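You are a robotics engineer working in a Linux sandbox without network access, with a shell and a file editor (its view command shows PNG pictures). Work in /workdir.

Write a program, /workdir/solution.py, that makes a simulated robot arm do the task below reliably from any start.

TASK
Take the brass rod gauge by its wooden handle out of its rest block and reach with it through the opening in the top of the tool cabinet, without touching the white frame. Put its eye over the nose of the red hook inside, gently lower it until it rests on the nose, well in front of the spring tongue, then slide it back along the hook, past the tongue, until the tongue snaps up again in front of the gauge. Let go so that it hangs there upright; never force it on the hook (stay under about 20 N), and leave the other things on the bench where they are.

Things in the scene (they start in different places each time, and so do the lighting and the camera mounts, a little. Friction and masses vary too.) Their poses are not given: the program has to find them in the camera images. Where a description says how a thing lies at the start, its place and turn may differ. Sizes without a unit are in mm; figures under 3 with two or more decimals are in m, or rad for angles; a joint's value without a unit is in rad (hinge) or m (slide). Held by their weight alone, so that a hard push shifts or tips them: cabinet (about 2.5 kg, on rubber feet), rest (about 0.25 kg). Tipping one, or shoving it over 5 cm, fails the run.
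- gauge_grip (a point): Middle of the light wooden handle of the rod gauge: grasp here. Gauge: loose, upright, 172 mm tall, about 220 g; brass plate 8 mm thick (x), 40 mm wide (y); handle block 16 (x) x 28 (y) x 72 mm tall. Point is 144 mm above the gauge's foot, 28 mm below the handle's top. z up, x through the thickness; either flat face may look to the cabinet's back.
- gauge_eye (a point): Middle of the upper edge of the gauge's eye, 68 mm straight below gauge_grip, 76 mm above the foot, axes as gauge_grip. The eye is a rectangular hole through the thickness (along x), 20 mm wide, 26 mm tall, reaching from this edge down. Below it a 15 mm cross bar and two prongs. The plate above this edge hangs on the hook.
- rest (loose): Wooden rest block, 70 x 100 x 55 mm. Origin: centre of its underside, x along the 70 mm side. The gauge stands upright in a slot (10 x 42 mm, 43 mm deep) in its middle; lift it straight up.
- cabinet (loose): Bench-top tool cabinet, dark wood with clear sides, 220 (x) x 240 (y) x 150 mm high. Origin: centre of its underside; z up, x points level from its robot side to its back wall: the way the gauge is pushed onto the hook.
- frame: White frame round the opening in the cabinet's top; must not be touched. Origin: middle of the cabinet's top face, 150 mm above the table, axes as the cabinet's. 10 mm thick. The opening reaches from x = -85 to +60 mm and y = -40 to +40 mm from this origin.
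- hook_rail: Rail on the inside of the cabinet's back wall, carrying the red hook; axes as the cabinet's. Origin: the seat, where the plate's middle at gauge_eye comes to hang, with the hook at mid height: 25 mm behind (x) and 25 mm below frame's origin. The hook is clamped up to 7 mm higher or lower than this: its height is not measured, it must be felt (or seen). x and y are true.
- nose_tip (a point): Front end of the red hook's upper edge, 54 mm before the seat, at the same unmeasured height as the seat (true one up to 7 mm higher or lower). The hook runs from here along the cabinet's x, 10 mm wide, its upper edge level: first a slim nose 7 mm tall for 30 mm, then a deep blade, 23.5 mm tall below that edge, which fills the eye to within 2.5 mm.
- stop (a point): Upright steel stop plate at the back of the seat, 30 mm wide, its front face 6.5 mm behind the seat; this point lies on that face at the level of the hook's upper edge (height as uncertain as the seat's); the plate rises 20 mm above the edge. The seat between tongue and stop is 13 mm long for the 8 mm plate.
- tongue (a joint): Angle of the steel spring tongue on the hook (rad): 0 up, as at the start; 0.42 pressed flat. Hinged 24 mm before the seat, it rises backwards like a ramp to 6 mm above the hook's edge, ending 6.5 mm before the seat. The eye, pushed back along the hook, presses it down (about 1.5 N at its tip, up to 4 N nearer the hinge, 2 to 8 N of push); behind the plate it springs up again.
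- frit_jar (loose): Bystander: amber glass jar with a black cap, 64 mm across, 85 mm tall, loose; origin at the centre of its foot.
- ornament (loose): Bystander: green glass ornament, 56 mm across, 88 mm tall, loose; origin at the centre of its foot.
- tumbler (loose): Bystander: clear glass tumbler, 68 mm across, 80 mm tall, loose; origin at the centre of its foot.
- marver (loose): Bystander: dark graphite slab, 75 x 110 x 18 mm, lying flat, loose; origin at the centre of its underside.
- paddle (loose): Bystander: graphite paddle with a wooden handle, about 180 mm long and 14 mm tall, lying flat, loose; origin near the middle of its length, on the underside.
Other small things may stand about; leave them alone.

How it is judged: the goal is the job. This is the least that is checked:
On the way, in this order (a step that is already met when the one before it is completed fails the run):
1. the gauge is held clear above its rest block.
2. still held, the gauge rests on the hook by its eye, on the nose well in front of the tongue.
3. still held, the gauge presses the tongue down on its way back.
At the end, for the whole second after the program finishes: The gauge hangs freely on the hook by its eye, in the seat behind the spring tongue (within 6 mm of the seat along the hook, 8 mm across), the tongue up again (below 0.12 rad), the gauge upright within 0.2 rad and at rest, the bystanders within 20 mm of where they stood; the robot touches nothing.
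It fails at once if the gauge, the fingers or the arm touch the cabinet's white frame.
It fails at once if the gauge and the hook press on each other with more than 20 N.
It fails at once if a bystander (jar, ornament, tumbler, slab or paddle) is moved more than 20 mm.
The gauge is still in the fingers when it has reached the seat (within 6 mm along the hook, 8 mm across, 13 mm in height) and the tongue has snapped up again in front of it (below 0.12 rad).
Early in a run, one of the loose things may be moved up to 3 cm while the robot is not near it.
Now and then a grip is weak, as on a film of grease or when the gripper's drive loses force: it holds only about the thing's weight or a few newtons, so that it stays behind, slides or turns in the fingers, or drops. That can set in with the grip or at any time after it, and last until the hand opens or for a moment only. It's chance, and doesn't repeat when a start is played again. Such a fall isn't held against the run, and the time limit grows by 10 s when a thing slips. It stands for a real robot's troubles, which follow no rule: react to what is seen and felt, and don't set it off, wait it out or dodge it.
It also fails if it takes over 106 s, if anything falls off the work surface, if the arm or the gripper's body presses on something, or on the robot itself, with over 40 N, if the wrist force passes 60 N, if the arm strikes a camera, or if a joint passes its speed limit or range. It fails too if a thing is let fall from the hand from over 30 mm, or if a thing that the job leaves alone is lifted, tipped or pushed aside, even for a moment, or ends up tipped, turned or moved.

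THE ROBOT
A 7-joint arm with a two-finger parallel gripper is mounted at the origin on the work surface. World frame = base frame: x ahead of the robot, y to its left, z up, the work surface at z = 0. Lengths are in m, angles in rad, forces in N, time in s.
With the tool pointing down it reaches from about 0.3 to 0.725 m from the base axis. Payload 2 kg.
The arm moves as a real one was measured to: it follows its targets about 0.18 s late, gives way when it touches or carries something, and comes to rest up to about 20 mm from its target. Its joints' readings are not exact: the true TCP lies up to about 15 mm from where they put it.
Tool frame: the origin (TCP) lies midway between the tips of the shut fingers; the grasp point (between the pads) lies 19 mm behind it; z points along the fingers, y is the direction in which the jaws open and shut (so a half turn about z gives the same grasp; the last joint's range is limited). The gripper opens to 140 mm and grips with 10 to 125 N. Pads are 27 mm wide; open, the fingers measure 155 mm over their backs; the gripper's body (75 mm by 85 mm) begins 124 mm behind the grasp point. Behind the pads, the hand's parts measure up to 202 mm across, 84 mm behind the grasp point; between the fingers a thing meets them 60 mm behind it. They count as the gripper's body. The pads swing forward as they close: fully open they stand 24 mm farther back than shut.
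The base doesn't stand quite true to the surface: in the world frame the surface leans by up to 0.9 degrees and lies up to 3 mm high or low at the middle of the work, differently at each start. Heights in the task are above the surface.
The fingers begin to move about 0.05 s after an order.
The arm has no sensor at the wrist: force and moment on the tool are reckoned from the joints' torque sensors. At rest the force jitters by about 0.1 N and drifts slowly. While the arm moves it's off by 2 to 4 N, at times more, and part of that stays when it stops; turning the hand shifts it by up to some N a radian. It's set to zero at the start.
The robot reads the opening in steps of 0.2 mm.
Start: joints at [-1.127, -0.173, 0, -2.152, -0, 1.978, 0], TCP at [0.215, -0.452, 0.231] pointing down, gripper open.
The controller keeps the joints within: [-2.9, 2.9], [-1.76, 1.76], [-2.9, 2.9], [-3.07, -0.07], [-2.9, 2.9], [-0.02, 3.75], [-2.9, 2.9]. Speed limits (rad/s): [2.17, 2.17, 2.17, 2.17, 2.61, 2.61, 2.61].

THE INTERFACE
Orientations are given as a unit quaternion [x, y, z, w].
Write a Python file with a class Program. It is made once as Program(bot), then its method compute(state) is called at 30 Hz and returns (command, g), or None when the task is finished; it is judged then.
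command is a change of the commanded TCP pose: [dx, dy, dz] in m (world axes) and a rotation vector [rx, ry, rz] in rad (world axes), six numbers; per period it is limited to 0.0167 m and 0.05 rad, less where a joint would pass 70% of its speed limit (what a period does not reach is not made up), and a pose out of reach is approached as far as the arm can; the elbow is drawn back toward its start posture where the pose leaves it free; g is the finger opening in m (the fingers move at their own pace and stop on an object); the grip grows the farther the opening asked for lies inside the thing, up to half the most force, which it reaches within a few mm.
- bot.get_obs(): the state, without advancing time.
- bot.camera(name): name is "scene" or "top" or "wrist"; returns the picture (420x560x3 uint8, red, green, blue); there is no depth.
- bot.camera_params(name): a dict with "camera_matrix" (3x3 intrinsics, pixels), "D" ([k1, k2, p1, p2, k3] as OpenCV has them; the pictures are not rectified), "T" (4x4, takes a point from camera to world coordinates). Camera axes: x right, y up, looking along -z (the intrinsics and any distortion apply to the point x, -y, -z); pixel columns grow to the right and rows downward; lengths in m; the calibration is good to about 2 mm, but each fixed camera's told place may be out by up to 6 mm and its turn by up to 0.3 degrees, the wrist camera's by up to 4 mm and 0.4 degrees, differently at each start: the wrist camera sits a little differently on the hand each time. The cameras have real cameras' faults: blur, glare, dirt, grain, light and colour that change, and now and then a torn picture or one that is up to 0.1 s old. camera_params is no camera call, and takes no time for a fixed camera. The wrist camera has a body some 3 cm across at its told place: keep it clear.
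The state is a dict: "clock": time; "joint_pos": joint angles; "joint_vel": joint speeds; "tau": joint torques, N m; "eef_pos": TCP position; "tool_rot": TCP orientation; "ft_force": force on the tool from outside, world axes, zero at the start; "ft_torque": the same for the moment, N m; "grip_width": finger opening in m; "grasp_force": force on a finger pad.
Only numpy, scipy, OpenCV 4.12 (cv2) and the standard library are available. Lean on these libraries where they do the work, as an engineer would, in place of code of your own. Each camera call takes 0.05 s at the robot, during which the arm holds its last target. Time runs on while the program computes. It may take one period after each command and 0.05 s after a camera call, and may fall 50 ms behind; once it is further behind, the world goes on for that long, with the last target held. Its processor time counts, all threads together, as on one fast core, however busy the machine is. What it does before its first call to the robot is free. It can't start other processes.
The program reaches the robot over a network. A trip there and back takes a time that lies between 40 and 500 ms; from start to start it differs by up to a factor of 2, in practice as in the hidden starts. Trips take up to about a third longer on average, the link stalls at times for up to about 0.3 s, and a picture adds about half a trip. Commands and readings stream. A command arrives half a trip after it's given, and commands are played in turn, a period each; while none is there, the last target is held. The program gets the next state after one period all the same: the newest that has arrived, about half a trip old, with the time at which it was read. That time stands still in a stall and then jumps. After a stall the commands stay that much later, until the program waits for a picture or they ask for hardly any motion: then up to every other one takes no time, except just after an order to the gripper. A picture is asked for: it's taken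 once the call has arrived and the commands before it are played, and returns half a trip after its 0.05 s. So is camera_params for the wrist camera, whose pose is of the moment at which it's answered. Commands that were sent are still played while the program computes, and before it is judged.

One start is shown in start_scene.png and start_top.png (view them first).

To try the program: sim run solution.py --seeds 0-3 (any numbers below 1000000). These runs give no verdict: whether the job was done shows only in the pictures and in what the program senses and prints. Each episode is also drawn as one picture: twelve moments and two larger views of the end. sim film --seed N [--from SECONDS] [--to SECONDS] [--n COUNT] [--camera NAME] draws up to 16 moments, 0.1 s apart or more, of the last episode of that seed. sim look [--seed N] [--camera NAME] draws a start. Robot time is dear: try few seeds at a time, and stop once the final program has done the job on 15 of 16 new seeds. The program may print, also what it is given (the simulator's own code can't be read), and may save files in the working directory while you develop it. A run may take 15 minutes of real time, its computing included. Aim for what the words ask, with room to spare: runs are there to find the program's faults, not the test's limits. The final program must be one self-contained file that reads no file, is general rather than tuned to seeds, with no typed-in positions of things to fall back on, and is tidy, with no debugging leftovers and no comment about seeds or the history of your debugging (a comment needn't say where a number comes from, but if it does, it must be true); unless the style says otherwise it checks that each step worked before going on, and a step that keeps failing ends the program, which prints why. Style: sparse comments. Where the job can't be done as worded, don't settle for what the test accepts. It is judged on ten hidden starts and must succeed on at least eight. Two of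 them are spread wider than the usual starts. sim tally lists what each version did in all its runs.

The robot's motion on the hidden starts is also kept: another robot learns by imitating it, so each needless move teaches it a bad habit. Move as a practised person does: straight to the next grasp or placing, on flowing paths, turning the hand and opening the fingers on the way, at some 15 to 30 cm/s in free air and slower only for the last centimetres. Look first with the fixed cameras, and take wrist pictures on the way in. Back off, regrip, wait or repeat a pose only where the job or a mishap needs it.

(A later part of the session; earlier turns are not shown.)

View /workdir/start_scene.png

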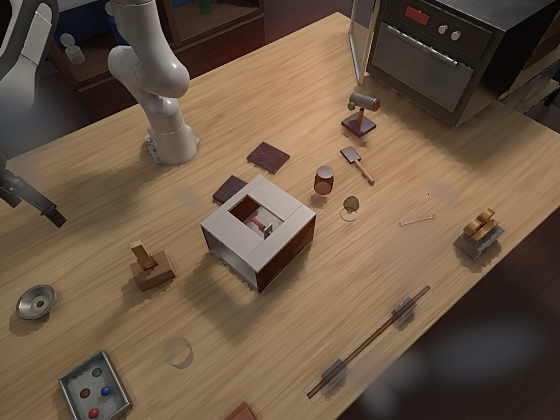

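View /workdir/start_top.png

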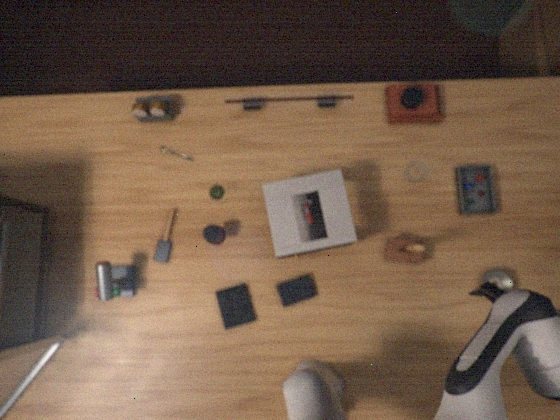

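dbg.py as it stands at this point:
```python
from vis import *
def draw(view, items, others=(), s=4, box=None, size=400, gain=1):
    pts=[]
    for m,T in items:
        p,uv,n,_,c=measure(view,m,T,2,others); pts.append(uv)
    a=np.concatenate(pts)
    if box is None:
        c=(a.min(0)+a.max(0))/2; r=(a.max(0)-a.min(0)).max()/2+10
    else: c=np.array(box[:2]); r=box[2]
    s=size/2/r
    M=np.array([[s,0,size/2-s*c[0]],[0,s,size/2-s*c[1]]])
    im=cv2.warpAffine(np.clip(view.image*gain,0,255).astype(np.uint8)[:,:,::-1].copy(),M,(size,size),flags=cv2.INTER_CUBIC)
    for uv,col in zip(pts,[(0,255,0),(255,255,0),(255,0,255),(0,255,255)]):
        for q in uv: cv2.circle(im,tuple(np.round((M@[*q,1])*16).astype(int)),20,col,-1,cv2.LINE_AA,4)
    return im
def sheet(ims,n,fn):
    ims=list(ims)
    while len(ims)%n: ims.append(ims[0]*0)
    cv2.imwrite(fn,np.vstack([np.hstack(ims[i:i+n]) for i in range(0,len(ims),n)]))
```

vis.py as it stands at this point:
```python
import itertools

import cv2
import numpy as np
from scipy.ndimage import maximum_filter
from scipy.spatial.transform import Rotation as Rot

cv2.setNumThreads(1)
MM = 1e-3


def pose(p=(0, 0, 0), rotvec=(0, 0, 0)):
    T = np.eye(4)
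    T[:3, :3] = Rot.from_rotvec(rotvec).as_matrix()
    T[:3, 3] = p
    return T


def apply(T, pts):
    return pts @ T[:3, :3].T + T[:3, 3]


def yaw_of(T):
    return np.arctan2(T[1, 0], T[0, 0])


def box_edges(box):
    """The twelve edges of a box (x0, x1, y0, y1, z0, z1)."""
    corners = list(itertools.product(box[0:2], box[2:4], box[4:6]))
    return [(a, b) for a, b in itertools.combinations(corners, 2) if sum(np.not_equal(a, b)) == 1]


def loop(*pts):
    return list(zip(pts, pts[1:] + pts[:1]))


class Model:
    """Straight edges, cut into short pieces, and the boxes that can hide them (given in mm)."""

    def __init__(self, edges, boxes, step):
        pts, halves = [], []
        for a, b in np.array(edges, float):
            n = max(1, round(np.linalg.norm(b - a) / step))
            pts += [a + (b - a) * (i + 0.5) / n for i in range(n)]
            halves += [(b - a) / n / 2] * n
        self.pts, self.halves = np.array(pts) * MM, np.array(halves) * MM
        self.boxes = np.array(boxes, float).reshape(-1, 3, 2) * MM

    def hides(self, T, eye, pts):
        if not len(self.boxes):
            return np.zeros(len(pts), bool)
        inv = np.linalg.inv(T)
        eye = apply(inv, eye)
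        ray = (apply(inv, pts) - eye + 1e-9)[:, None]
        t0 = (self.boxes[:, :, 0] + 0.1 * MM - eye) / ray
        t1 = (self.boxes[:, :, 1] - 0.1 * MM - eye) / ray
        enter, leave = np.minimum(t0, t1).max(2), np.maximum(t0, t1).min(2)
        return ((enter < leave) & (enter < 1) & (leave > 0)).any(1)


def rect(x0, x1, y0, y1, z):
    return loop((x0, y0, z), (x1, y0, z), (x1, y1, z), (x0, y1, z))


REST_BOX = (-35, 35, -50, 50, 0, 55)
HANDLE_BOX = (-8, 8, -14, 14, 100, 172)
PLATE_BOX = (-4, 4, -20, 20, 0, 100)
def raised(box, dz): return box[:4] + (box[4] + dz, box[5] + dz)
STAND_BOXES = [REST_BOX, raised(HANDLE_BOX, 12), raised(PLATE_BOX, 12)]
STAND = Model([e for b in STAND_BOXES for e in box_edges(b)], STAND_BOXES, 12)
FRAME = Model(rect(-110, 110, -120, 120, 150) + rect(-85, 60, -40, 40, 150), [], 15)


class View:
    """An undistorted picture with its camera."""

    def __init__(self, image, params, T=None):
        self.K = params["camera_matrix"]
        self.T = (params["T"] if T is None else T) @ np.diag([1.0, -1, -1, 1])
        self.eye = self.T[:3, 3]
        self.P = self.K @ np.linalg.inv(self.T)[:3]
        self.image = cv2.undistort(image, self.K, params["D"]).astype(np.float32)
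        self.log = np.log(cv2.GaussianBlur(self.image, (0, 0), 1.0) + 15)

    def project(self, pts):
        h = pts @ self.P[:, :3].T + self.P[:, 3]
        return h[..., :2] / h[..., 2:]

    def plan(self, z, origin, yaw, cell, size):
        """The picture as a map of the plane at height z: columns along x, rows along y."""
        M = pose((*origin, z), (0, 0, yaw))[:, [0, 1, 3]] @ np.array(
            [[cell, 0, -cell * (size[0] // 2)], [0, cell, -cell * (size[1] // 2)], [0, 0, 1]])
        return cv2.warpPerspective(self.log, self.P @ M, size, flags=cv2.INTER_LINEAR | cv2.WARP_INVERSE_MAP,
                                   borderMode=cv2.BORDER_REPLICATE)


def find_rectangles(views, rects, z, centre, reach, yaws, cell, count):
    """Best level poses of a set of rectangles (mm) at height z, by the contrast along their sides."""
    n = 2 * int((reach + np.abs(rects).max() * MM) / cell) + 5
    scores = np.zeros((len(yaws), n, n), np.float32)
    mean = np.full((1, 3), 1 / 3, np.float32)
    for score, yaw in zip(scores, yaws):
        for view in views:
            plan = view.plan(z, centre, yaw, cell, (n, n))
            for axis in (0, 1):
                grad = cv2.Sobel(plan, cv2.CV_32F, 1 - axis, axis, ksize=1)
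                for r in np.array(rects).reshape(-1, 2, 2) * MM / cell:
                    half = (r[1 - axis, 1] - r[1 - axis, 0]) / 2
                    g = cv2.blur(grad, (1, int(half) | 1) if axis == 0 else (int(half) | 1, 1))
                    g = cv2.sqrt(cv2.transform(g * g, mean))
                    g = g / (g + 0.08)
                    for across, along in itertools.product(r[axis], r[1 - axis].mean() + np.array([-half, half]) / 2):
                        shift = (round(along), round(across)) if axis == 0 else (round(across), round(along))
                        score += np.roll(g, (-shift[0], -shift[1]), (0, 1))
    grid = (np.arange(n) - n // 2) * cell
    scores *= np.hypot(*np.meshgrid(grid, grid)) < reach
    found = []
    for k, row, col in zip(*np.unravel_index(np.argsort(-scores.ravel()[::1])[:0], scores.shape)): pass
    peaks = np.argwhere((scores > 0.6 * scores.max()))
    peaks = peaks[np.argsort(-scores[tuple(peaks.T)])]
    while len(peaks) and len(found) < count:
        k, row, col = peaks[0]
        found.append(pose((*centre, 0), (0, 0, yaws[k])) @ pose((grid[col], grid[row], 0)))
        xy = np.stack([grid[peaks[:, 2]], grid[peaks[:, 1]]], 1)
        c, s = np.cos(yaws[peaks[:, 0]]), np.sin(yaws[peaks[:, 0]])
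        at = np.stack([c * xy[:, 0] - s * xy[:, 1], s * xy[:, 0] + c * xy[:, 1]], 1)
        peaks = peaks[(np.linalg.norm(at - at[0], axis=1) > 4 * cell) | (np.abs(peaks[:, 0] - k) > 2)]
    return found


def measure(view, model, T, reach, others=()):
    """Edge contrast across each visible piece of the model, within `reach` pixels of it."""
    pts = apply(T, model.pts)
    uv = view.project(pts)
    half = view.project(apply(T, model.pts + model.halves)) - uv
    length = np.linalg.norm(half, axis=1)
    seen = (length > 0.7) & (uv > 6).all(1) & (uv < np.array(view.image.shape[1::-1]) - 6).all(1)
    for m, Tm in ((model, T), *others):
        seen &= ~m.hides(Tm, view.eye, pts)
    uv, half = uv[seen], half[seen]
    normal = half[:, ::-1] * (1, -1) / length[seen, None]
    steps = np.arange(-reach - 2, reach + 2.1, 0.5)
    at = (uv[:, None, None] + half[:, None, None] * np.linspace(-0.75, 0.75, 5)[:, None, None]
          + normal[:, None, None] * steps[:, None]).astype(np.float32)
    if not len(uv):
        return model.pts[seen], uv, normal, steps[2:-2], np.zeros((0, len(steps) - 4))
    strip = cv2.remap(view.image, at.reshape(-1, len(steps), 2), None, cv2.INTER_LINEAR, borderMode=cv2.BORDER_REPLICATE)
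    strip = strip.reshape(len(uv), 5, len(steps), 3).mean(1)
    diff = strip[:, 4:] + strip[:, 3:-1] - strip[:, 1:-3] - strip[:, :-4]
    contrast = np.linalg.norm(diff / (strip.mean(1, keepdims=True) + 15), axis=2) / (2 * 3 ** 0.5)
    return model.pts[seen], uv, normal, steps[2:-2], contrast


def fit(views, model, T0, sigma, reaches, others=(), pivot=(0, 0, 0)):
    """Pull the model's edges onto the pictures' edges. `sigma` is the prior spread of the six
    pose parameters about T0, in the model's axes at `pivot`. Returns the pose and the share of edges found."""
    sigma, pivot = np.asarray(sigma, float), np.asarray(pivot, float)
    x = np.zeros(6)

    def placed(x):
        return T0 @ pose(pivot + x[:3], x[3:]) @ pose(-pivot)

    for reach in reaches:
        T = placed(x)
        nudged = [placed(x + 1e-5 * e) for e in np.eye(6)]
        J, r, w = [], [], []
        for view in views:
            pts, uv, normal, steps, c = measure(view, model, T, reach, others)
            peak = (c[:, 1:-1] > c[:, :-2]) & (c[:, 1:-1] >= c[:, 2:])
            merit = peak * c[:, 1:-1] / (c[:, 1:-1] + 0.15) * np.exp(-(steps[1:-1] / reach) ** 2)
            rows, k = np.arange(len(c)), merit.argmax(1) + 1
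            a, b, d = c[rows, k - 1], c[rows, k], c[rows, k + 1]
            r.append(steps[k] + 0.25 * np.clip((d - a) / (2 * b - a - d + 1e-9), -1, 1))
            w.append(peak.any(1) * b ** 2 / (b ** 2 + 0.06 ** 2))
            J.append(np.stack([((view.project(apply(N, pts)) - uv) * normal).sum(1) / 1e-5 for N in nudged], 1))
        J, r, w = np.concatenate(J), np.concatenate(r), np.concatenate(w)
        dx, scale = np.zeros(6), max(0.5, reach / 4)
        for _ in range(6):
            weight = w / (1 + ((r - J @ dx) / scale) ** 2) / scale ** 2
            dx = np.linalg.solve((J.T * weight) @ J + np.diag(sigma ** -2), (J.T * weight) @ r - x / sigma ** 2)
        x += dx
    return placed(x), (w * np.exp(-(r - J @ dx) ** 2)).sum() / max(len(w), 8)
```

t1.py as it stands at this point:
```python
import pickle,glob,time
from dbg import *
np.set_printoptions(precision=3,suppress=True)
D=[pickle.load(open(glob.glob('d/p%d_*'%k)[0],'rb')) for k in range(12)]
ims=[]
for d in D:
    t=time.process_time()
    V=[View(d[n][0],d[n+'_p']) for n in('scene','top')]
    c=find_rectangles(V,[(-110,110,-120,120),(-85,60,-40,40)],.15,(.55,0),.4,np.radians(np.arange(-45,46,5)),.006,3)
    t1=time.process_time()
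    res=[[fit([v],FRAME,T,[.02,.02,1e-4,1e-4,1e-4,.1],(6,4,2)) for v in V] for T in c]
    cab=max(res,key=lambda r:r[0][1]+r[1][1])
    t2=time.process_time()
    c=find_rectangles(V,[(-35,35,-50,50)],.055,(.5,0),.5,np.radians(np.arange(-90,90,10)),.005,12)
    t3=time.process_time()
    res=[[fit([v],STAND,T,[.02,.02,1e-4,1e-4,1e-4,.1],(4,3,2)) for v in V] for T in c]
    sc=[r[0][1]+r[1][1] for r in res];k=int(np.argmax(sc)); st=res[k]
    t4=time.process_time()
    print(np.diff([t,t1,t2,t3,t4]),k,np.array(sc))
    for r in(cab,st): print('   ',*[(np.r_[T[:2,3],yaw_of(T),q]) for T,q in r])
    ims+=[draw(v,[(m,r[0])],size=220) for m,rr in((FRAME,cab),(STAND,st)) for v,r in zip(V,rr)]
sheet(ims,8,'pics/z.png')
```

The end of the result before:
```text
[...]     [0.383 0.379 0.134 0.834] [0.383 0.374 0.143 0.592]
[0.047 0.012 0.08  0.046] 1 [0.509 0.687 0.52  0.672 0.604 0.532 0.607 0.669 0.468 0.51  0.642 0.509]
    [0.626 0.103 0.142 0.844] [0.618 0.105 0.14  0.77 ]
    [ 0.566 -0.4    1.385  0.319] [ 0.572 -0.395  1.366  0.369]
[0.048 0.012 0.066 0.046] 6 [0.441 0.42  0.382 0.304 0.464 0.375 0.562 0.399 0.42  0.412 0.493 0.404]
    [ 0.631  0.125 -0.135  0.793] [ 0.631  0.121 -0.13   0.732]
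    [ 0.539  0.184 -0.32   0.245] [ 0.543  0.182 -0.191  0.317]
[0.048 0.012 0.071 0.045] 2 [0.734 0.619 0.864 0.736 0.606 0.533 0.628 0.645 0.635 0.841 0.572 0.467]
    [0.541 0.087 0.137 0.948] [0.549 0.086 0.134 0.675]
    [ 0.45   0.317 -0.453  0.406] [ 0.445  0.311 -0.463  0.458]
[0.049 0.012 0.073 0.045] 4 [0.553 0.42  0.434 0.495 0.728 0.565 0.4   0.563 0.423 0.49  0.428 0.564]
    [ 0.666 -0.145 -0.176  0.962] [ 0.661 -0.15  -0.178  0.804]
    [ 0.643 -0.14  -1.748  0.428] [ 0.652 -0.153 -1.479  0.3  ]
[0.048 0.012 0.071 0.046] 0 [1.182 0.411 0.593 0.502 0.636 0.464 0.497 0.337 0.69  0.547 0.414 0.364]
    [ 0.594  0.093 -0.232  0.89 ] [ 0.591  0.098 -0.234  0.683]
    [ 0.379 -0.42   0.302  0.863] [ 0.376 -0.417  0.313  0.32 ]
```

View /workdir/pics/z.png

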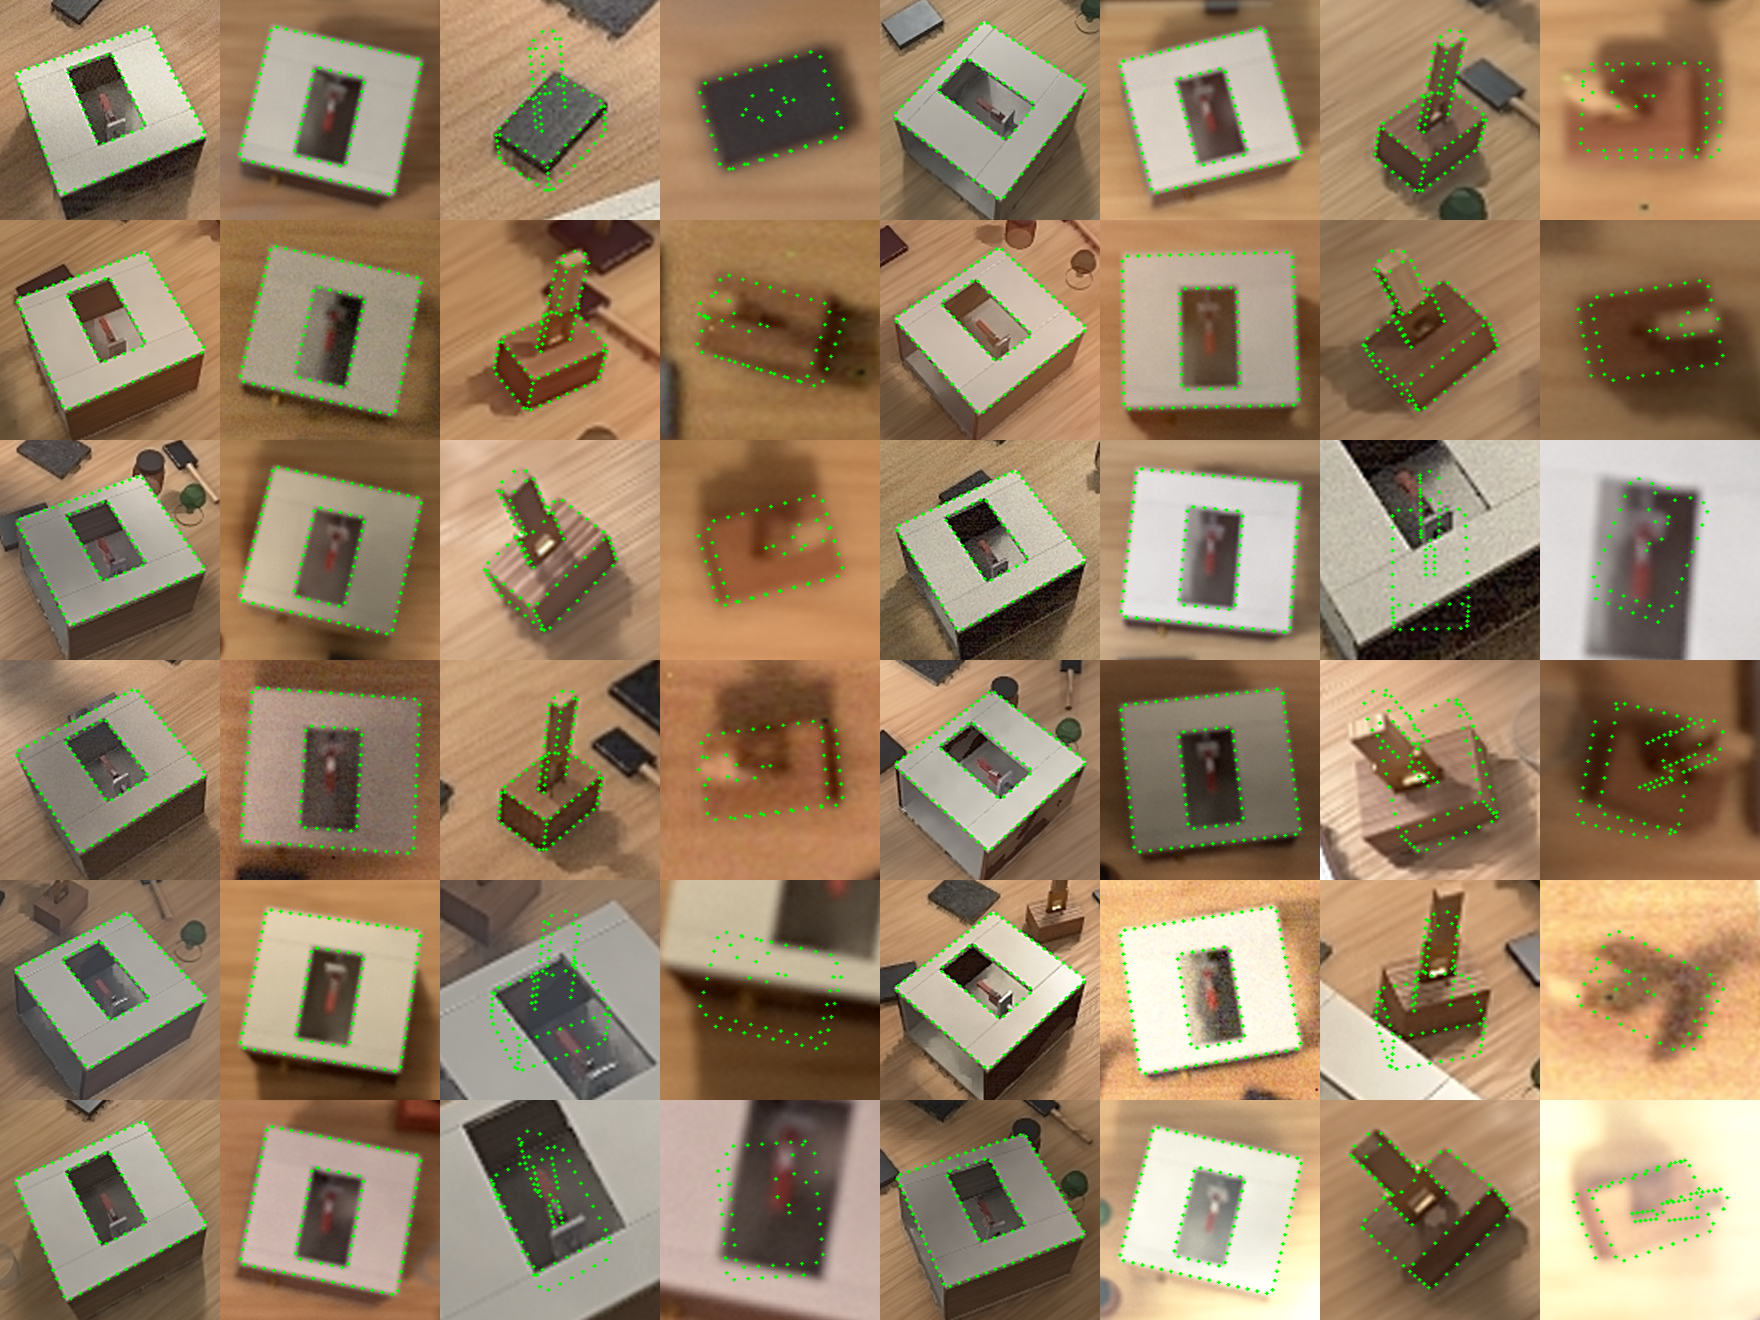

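```bash
cd /workdir; python - <<'E'
s=open('vis.py').read()
a=s.index('    def plan(');b=s.index('def measure(')
s=s[:a]+'''    @functools.cached_property
    def grain(self):
        """Direction of the local edge as a complex number of twice its angle, near 1 in size on a clear edge."""
        log = np.log(cv2.GaussianBlur(self.image, (0, 0), 1.0) + 15)
        gx, gy = (cv2.Sobel(log, cv2.CV_32F, *d, scale=1 / 8) for d in ((1, 0), (0, 1)))
        xx, xy, yy = (cv2.GaussianBlur(cv2.transform(g, np.full((1, 3), 1 / 3)), (0, 0), 1.0)
                      for g in (gx * gx, gx * gy, gy * gy))
        return np.pad(((xx - yy + 2j * xy) / (xx + yy + 0.025 ** 2))[4:-4, 4:-4], 4)

    def pieces(self, model, T, others=()):
        """The model's visible edge pieces: their middles in the model and in the picture, and their half lengths."""
        pts = apply(T, model.pts)
        uv = self.project(pts)
        half = self.project(apply(T, model.pts + model.halves)) - uv
        seen = (np.hypot(*half.T) > 0.7) & (uv > 6).all(1) & (uv < np.array(self.image.shape[1::-1]) - 6).all(1)
        for m, Tm in ((model, T), *others):
            seen &= ~m.hides(Tm, self.eye, pts)
        return model.pts[seen], uv[seen], half[seen]


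def search(view, model, T0, reach, cell, turns, others=()):
    """Slide and turn the model on a level grid about T0. Returns the pose whose edges best line up, and its score."""
    line = np.arange(-reach, reach + cell / 2, cell)
    shifts = np.stack(np.meshgrid(line, line, 0), -1).reshape(-1, 3)
    moved = (view.P[:, :3] @ shifts.T).astype(np.float32)[:, :, None]
    rows, cols = view.grain.shape
    best = T0, -1.0
    for turn in turns:
        T = T0 @ pose(rotvec=(0, 0, turn))
        pts, _, half = view.pieces(model, T, others)
        if len(pts) < 8:
            continue
        h = moved + (view.P[:, :3] @ apply(T, pts).T + view.P[:, 3:]).astype(np.float32)[:, None]
        u, v = (h[:2] / h[2] + 0.5).astype(np.int32)
        along = half[:, 0] - 1j * half[:, 1]
        weights = (-along ** 2 / abs(along) / abs(along).sum()).astype(np.complex64)
        score = (view.grain.take(v.clip(0, rows - 1) * cols + u.clip(0, cols - 1)) @ weights).real
        if score.max() > best[1]:
            best = pose(shifts[score.argmax()]) @ T, float(score.max())
    return best


'''+s[b:]
a=s.index('    pts = apply(T, model.pts)\n    uv = view.project');b=s.index('    steps = np.arange(-reach')
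s=s[:a]+'''    pts, uv, half = view.pieces(model, T, others)
    normal = half[:, ::-1] * (1, -1) / np.hypot(*half.T)[:, None]
'''+s[b:]
s=s.replace('return model.pts[seen], uv, normal','return pts, uv, normal').replace('import itertools','import functools\nimport itertools').replace('        self.log = np.log(cv2.GaussianBlur(self.image, (0, 0), 1.0) + 15)\n','')
s+='''

STAND_C = Model([e for b in STAND_BOXES for e in box_edges(b)], STAND_BOXES, 25)
FRAME_C = Model(rect(-110, 110, -120, 120, 150) + rect(-85, 60, -40, 40, 150), [], 45)
CAB_BOX = Model([((0,0,0),(1,0,0))], [(-110,110,-120,120,0,150)], 10)
LEVEL = (0.02, 0.02, 1e-4, 1e-4, 1e-4, 0.1)


def survey(views, coarse, fine, turns, others=(), keep=4):
    """Find a thing anywhere within the arm's reach: the best candidates of each view, checked in both."""
    tiles = [pose((x, y, 0)) for x in np.arange(0.25, 0.8, 0.1) for y in np.arange(-0.6, 0.61, 0.1)
             if 0.28 < np.hypot(x, y) < 0.78]
    found = sorted((search(views[0], coarse, T, 0.05, 0.005, turns, others) for T in tiles), key=lambda c: -c[1])
    results = []
    for T, s0 in found[:keep]:
        T, _ = fit(views[:1], fine, T, LEVEL, (4, 3, 2), others)
        results.append((T, search(views[0], fine, T, 0.002, 0.002, (0,), others)[1], search(views[1], fine, T, 0.015, 0.003, (0,), others)[1], s0))
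    return results
'''
open('vis.py','w').write(s)
E
cat > t1.py <<'E'
import pickle,glob,time
from dbg import *
np.set_printoptions(precision=3,suppress=True)
D=[pickle.load(open(glob.glob('d/p%d_*'%k)[0],'rb')) for k in range(12)]
ims=[]
for d in D:
    t=time.process_time()
    V=[View(d[n][0],d[n+'_p']) for n in('scene','top')]
    c=survey(V,FRAME_C,FRAME,np.radians(np.arange(-42,43,7)),keep=3)
    c.sort(key=lambda r:-r[1]-r[2]);cab=c[0][0]
    t1=time.process_time()
    s=survey(V,STAND_C,STAND,np.radians(np.arange(-90,90,12)),[(CAB_BOX,cab)],keep=6)
    s.sort(key=lambda r:-r[1]-r[2]);st=s[0][0]
    t4=time.process_time()
    print(np.diff([t,t1,t4]))
    for r in(c,s): print('   ',*[(np.r_[q[0][:2,3],yaw_of(q[0]),q[1:]]) for q in r[:3]])
    ims+=[draw(v,[(m,T)],size=220) for m,T in((STAND,st),) for v in V]
sheet(ims,8,'pics/z.png')
E
OMP_NUM_THREADS=1 python t1.py
```

View /workdir/pics/z.png

```text
[0.113 0.196]
    [ 0.648 -0.061 -0.245  0.94   0.931  0.502] [ 0.648 -0.061 -0.245  0.941  0.93   0.95 ] [ 0.699 -0.074 -0.248  0.439  0.422  0.515]
    [ 0.451 -0.291  0.035  0.565  0.523  0.55 ] [0.385 0.064 0.291 0.29  0.631 0.328] [ 0.708  0.027 -0.256  0.262  0.129  0.535]
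[0.102 0.193]
    [ 0.691 -0.04   0.225  0.917  0.927  0.934] [ 0.691 -0.04   0.225  0.917  0.927  0.728] [ 0.691 -0.04   0.225  0.917  0.927  0.615]
    [0.51  0.355 0.042 0.53  0.433 0.374] [0.51  0.355 0.042 0.53  0.433 0.528] [0.51  0.355 0.042 0.53  0.433 0.522]
[0.102 0.192]
    [ 0.574 -0.012 -0.201  0.917  0.886  0.929] [ 0.559 -0.09  -0.197  0.477  0.453  0.538] [ 0.633 -0.024 -0.21   0.434  0.318  0.518]
    [ 0.455  0.421 -0.146  0.523  0.468  0.528] [0.603 0.101 1.371 0.194 0.207 0.382] [ 0.489 -0.069  1.364 -0.08   0.434  0.483]
[0.103 0.193]
    [0.648 0.05  0.047 0.913 0.897 0.926] [0.648 0.05  0.047 0.913 0.897 0.922] [0.696 0.052 0.053 0.485 0.371 0.45 ]
    [ 0.392 -0.238  0.16   0.47   0.593  0.482] [ 0.392 -0.238  0.159  0.468  0.593  0.416] [0.732 0.066 0.041 0.372 0.104 0.333]
[0.1   0.194]
    [ 0.571  0.121 -0.208  0.886  0.925  0.885] [ 0.588  0.199 -0.212  0.468  0.425  0.48 ] [ 0.625  0.109 -0.211  0.443  0.363  0.538]
    [ 0.437 -0.199  0.264  0.591  0.526  0.603] [0.623 0.232 1.288 0.301 0.241 0.357] [ 0.487  0.298 -0.978  0.277  0.111  0.319]
[0.101 0.193]
    [ 0.577 -0.016 -0.1    0.9    0.921  0.936] [ 0.585  0.063 -0.102  0.494  0.466  0.516] [ 0.623 -0.021 -0.103  0.486  0.416  0.555]
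    [ 0.501 -0.337 -0.309  0.554  0.422  0.582] [ 0.501 -0.337 -0.309  0.554  0.422  0.577] [ 0.498 -0.065 -1.595 -0.035  0.444  0.487]
[0.103 0.194]
    [ 0.523 -0.078 -0.058  0.828  0.872  0.782] [ 0.528  0.002 -0.058  0.455  0.451  0.48 ] [ 0.519 -0.157 -0.055  0.418  0.463  0.428]
    [0.383 0.379 0.133 0.604 0.491 0.63 ] [ 0.399  0.366 -1.446  0.43   0.451  0.446] [ 0.369  0.36  -1.382  0.314  0.338  0.312]
[0.102 0.194]
    [0.626 0.103 0.142 0.877 0.928 0.918] [0.615 0.182 0.139 0.445 0.503 0.44 ] [0.638 0.024 0.143 0.455 0.47  0.508]
    [ 0.575 -0.412 -0.278  0.548  0.462  0.598] [ 0.691  0.013 -1.439  0.268  0.581  0.298] [0.527 0.011 1.141 0.366 0.182 0.408]
[0.104 0.195]
    [ 0.631  0.125 -0.135  0.931  0.922  0.95 ] [ 0.642  0.205 -0.136  0.45   0.497  0.459] [ 0.619  0.046 -0.139  0.498  0.438  0.526]
    [0.369 0.25  0.206 0.469 0.431 0.479] [0.369 0.25  0.206 0.469 0.431 0.47 ] [0.689 0.018 1.431 0.248 0.343 0.278]
[0.105 0.193]
    [0.541 0.087 0.138 0.898 0.865 0.934] [0.553 0.008 0.143 0.455 0.501 0.524] [0.53  0.167 0.139 0.496 0.427 0.486]
    [ 0.613 -0.002 -1.407  0.363  0.567  0.445] [ 0.423  0.349 -0.339  0.55   0.321  0.568] [ 0.423  0.349 -0.337  0.554  0.317  0.605]
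[0.104 0.194]
    [ 0.666 -0.145 -0.176  0.949  0.929  0.852] [ 0.666 -0.145 -0.176  0.949  0.929  0.924] [ 0.715 -0.154 -0.178  0.472  0.38   0.521]
    [ 0.504 -0.414 -0.04   0.565  0.305  0.572] [ 0.504 -0.414 -0.04   0.565  0.305  0.519] [ 0.402 -0.009  0.296  0.343  0.512  0.387]
[0.105 0.195]
    [ 0.594  0.093 -0.232  0.837  0.816  0.862] [ 0.594  0.093 -0.232  0.836  0.816  0.874] [ 0.613  0.171 -0.236  0.475  0.469  0.494]
    [ 0.379 -0.42   0.302  0.625  0.33   0.653] [ 0.404 -0.413  0.268  0.368  0.166  0.522] [ 0.653  0.23  -1.499  0.181  0.023  0.44 ]
```

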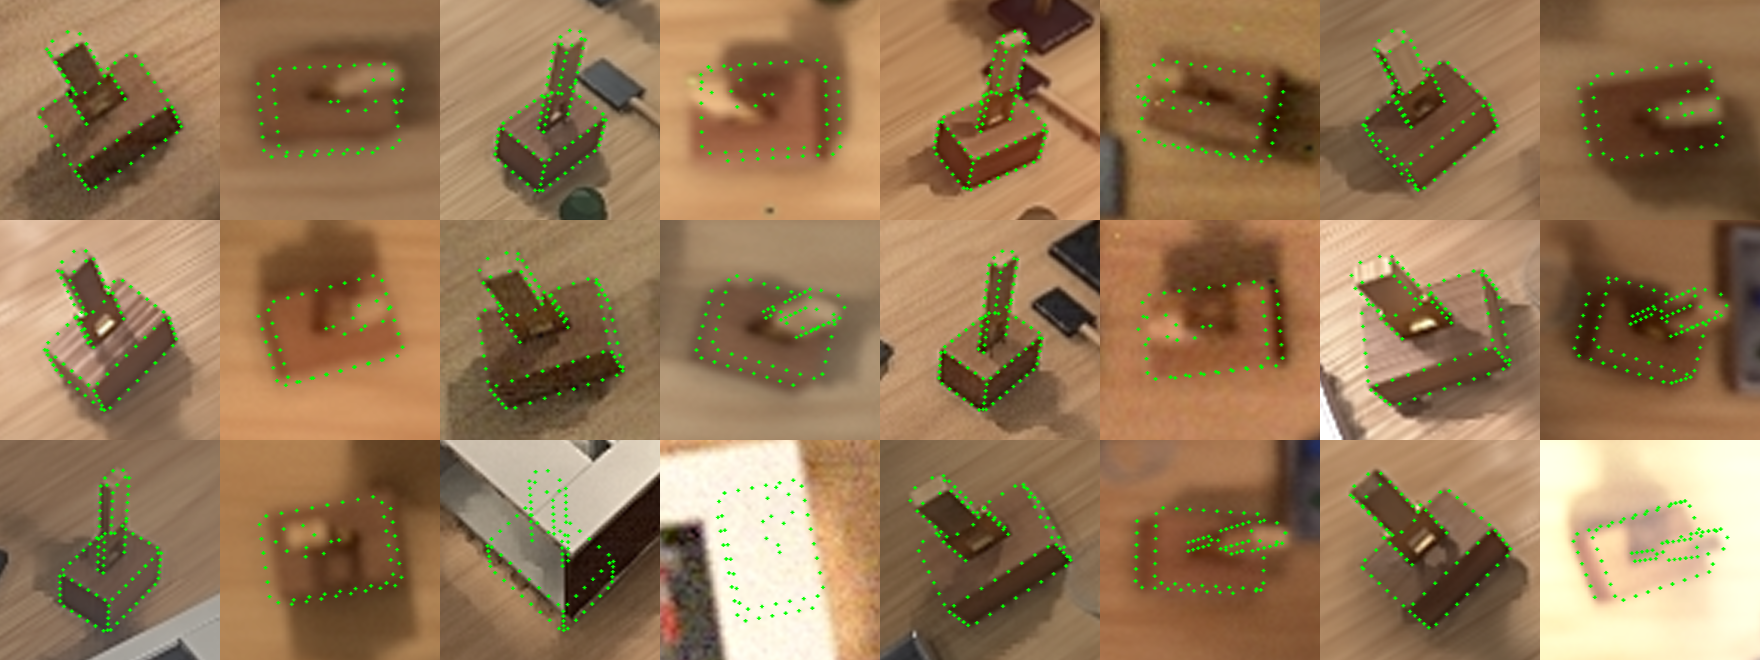

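```bash
cd /workdir; cp vis.py vis0.py; cat > exp_tail.py <<'E'

import pickle, os
DOWN = pose(rotvec=(np.pi, 0, 0))
def tool_pose(st):
    T = pose(st['eef_pos']); T[:3,:3] = Rot.from_quat(st['tool_rot']).as_matrix(); return T
class Program:
    def __init__(s, bot):
        s.bot=bot; s.st=bot.get_obs(); s.cmd=tool_pose(s.st); s.g=0.14; s.log=[]; s.pics=[]; s.gen=s.run()
    def compute(s, st):
        s.st=st
        try: T=next(s.gen)
        except StopIteration:
            pickle.dump((s.log,s.pics),open('/workdir/d/e%d.pkl'%len([f for f in os.listdir('/workdir/d') if f[0]=='e']),'wb')); return None
        d=np.r_[T[:3,3]-s.cmd[:3,3],Rot.from_matrix(T[:3,:3]@s.cmd[:3,:3].T).as_rotvec()]
        s.cmd=T; s.log.append((st,T,s.g))
        return d,s.g
    def move(s,T,dur):
        A=s.cmd; rv=Rot.from_matrix(T[:3,:3]@A[:3,:3].T).as_rotvec(); n=int(dur*30)
        for i in range(1,n+1):
            u=i/n; u=u*u*(3-2*u)
            M=pose(rotvec=rv*u)@A; M[:3,3]=A[:3,3]*(1-u)+T[:3,3]*u
            yield M
    def wait(s,t):
        for i in range(int(t*30)): yield s.cmd
    def settle(s,T,t):
        for i in range(int(t*30)):
            M=tool_pose(s.st); C=pose(rotvec=0.05*Rot.from_matrix(T[:3,:3]@M[:3,:3].T).as_rotvec())@s.cmd
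            C[:3,3]=s.cmd[:3,3]+0.05*(T[:3,3]-M[:3,3]); yield C
    def pic(s,n):
        im=s.bot.camera(n); o=s.bot.get_obs(); p=s.bot.camera_params(n); s.pics.append((n,im,p,o,s.bot.get_obs())); return View(im,p)
    def run(s):
        V=[s.pic('scene'),s.pic('top')]
        cab=max(survey(V,FRAME_C,FRAME,np.radians(np.arange(-42,43,7)),keep=3),key=lambda r:r[1]+r[2])[0]
        st=max(survey(V,STAND_C,STAND,np.radians(np.arange(-90,90,12)),[(CAB_BOX,cab)],keep=6),key=lambda r:r[1]+.4*r[2])[0]
        s.g=.08
        H=st@pose((0,0,.215))@DOWN
        yield from s.move(H,2.5); yield from s.wait(1); yield from s.settle(H,2); yield from s.wait(.5)
        v=s.pic('wrist')
        T,sc=search(v,STAND,st,.045,.002,np.radians([-6,-3,0,3,6])); T,q=fit([v],STAND,T,(.01,.01,.01,.01,.01,.1),(4,3,2)); print(st[:3,3],T[:3,3],sc,q)
        H=T@pose((0,0,.137))@DOWN
        yield from s.move(s.cmd@pose((0,0,0))+np.pad((H[:3,3]-tool_pose(s.st)[:3,3])[:,None],((0,1),(3,0))),1); yield from s.wait(1); yield from s.settle(H,2); yield from s.wait(.5)
        s.pic('wrist'); s.g=0.0
        yield from s.wait(1.5); s.pic('wrist')
        yield from s.move(pose((0,0,.19))@s.cmd,1.3)
        H=cab@pose((-.055,0,.31))@DOWN
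        yield from s.move(H,2); yield from s.wait(1); yield from s.settle(H,2); yield from s.wait(.5)
        v=s.pic('wrist')
        T,sc=search(v,FRAME,cab,.045,.002,np.radians([-4,-2,0,2,4])); T,q=fit([v],FRAME,T,(.01,.01,.01,.02,.02,.1),(4,3,2)); print(cab[:3,3],T[:3,3],sc,q)
        H=T@pose((-.055,0,.31))@DOWN
        yield from s.settle(H,2)
        H=T@pose((-.055,0,.183))@DOWN
        yield from s.move(pose((0,0,-.127))@s.cmd,1.5); yield from s.wait(1); yield from s.settle(H,2); yield from s.wait(.5)
        s.pic('wrist'); s.pic('scene')
        for d in ((.005,0,0),(-.005,0,0),(0,.005,0),(0,-.005,0),(0,0,.005),(0,0,-.005)):
            yield from s.move(pose(d)@s.cmd,.5); yield from s.wait(.7)
        yield from s.move(pose(T[:3,0]*.038)@s.cmd,1.5); yield from s.wait(1)
        s.pic('wrist')
        for i in range(90):
            yield pose((0,0,-.0003))@s.cmd
        yield from s.wait(1); s.pic('wrist')
E
cat vis.py exp_tail.py > exp.py; sim run exp.py --seeds 0,1
```

```text
seed 0: ran (47.02 s, 0.4 s of it while the program computed)
  peaks (forces smoothed over 0.04 s; joint_speed as a share of its limit): {'wrist_N': 3.75, 'joint_speed': 0.21}
  printed:
    [ 4.51493760e-01 -2.90750416e-01  1.59313364e-06] [ 0.46667355 -0.30220176  0.00876794] 0.5225037336349487 0.5212216861922698
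    [ 6.48125406e-01 -6.12766525e-02  3.07568898e-05] [ 0.66305563 -0.09662086  0.00725448] 0.3864677846431732 0.35394108802259305
seed 1: ran (45.66 s, 0.4 s of it while the program computed)
  peaks (forces smoothed over 0.04 s; joint_speed as a share of its limit): {'wrist_N': 3.78, 'joint_speed': 0.49}
  printed:
    [ 5.09865593e-01  3.54833984e-01 -2.89048787e-06] [0.52221518 0.35178842 0.00765575] 0.6102045178413391 0.5152597069286988
    [ 6.91042205e-01 -3.96635097e-02 -1.83422461e-05] [ 0.72244767 -0.06396522  0.00805607] 0.4818630814552307 0.5627276313618994
seed 0 drawn, picture: /workdir/pics/film_14_0.png
seed 1 drawn, picture: /workdir/pics/film_14_1.png
2 run
```

```bash
cd /workdir; cat > v1.py <<'E'
import pickle,cv2,numpy as np
from dbg import sheet
ims=[]
for k in (0,1):
    log,pics=pickle.load(open('d/e%d.pkl'%k,'rb'))
    ims+=[p[1][:,:,::-1] for p in pics[2:]]
sheet(ims,4,'pics/z.png')
E
python v1.py
```

View /workdir/pics/z.png

View /workdir/pics/film_14_0.png

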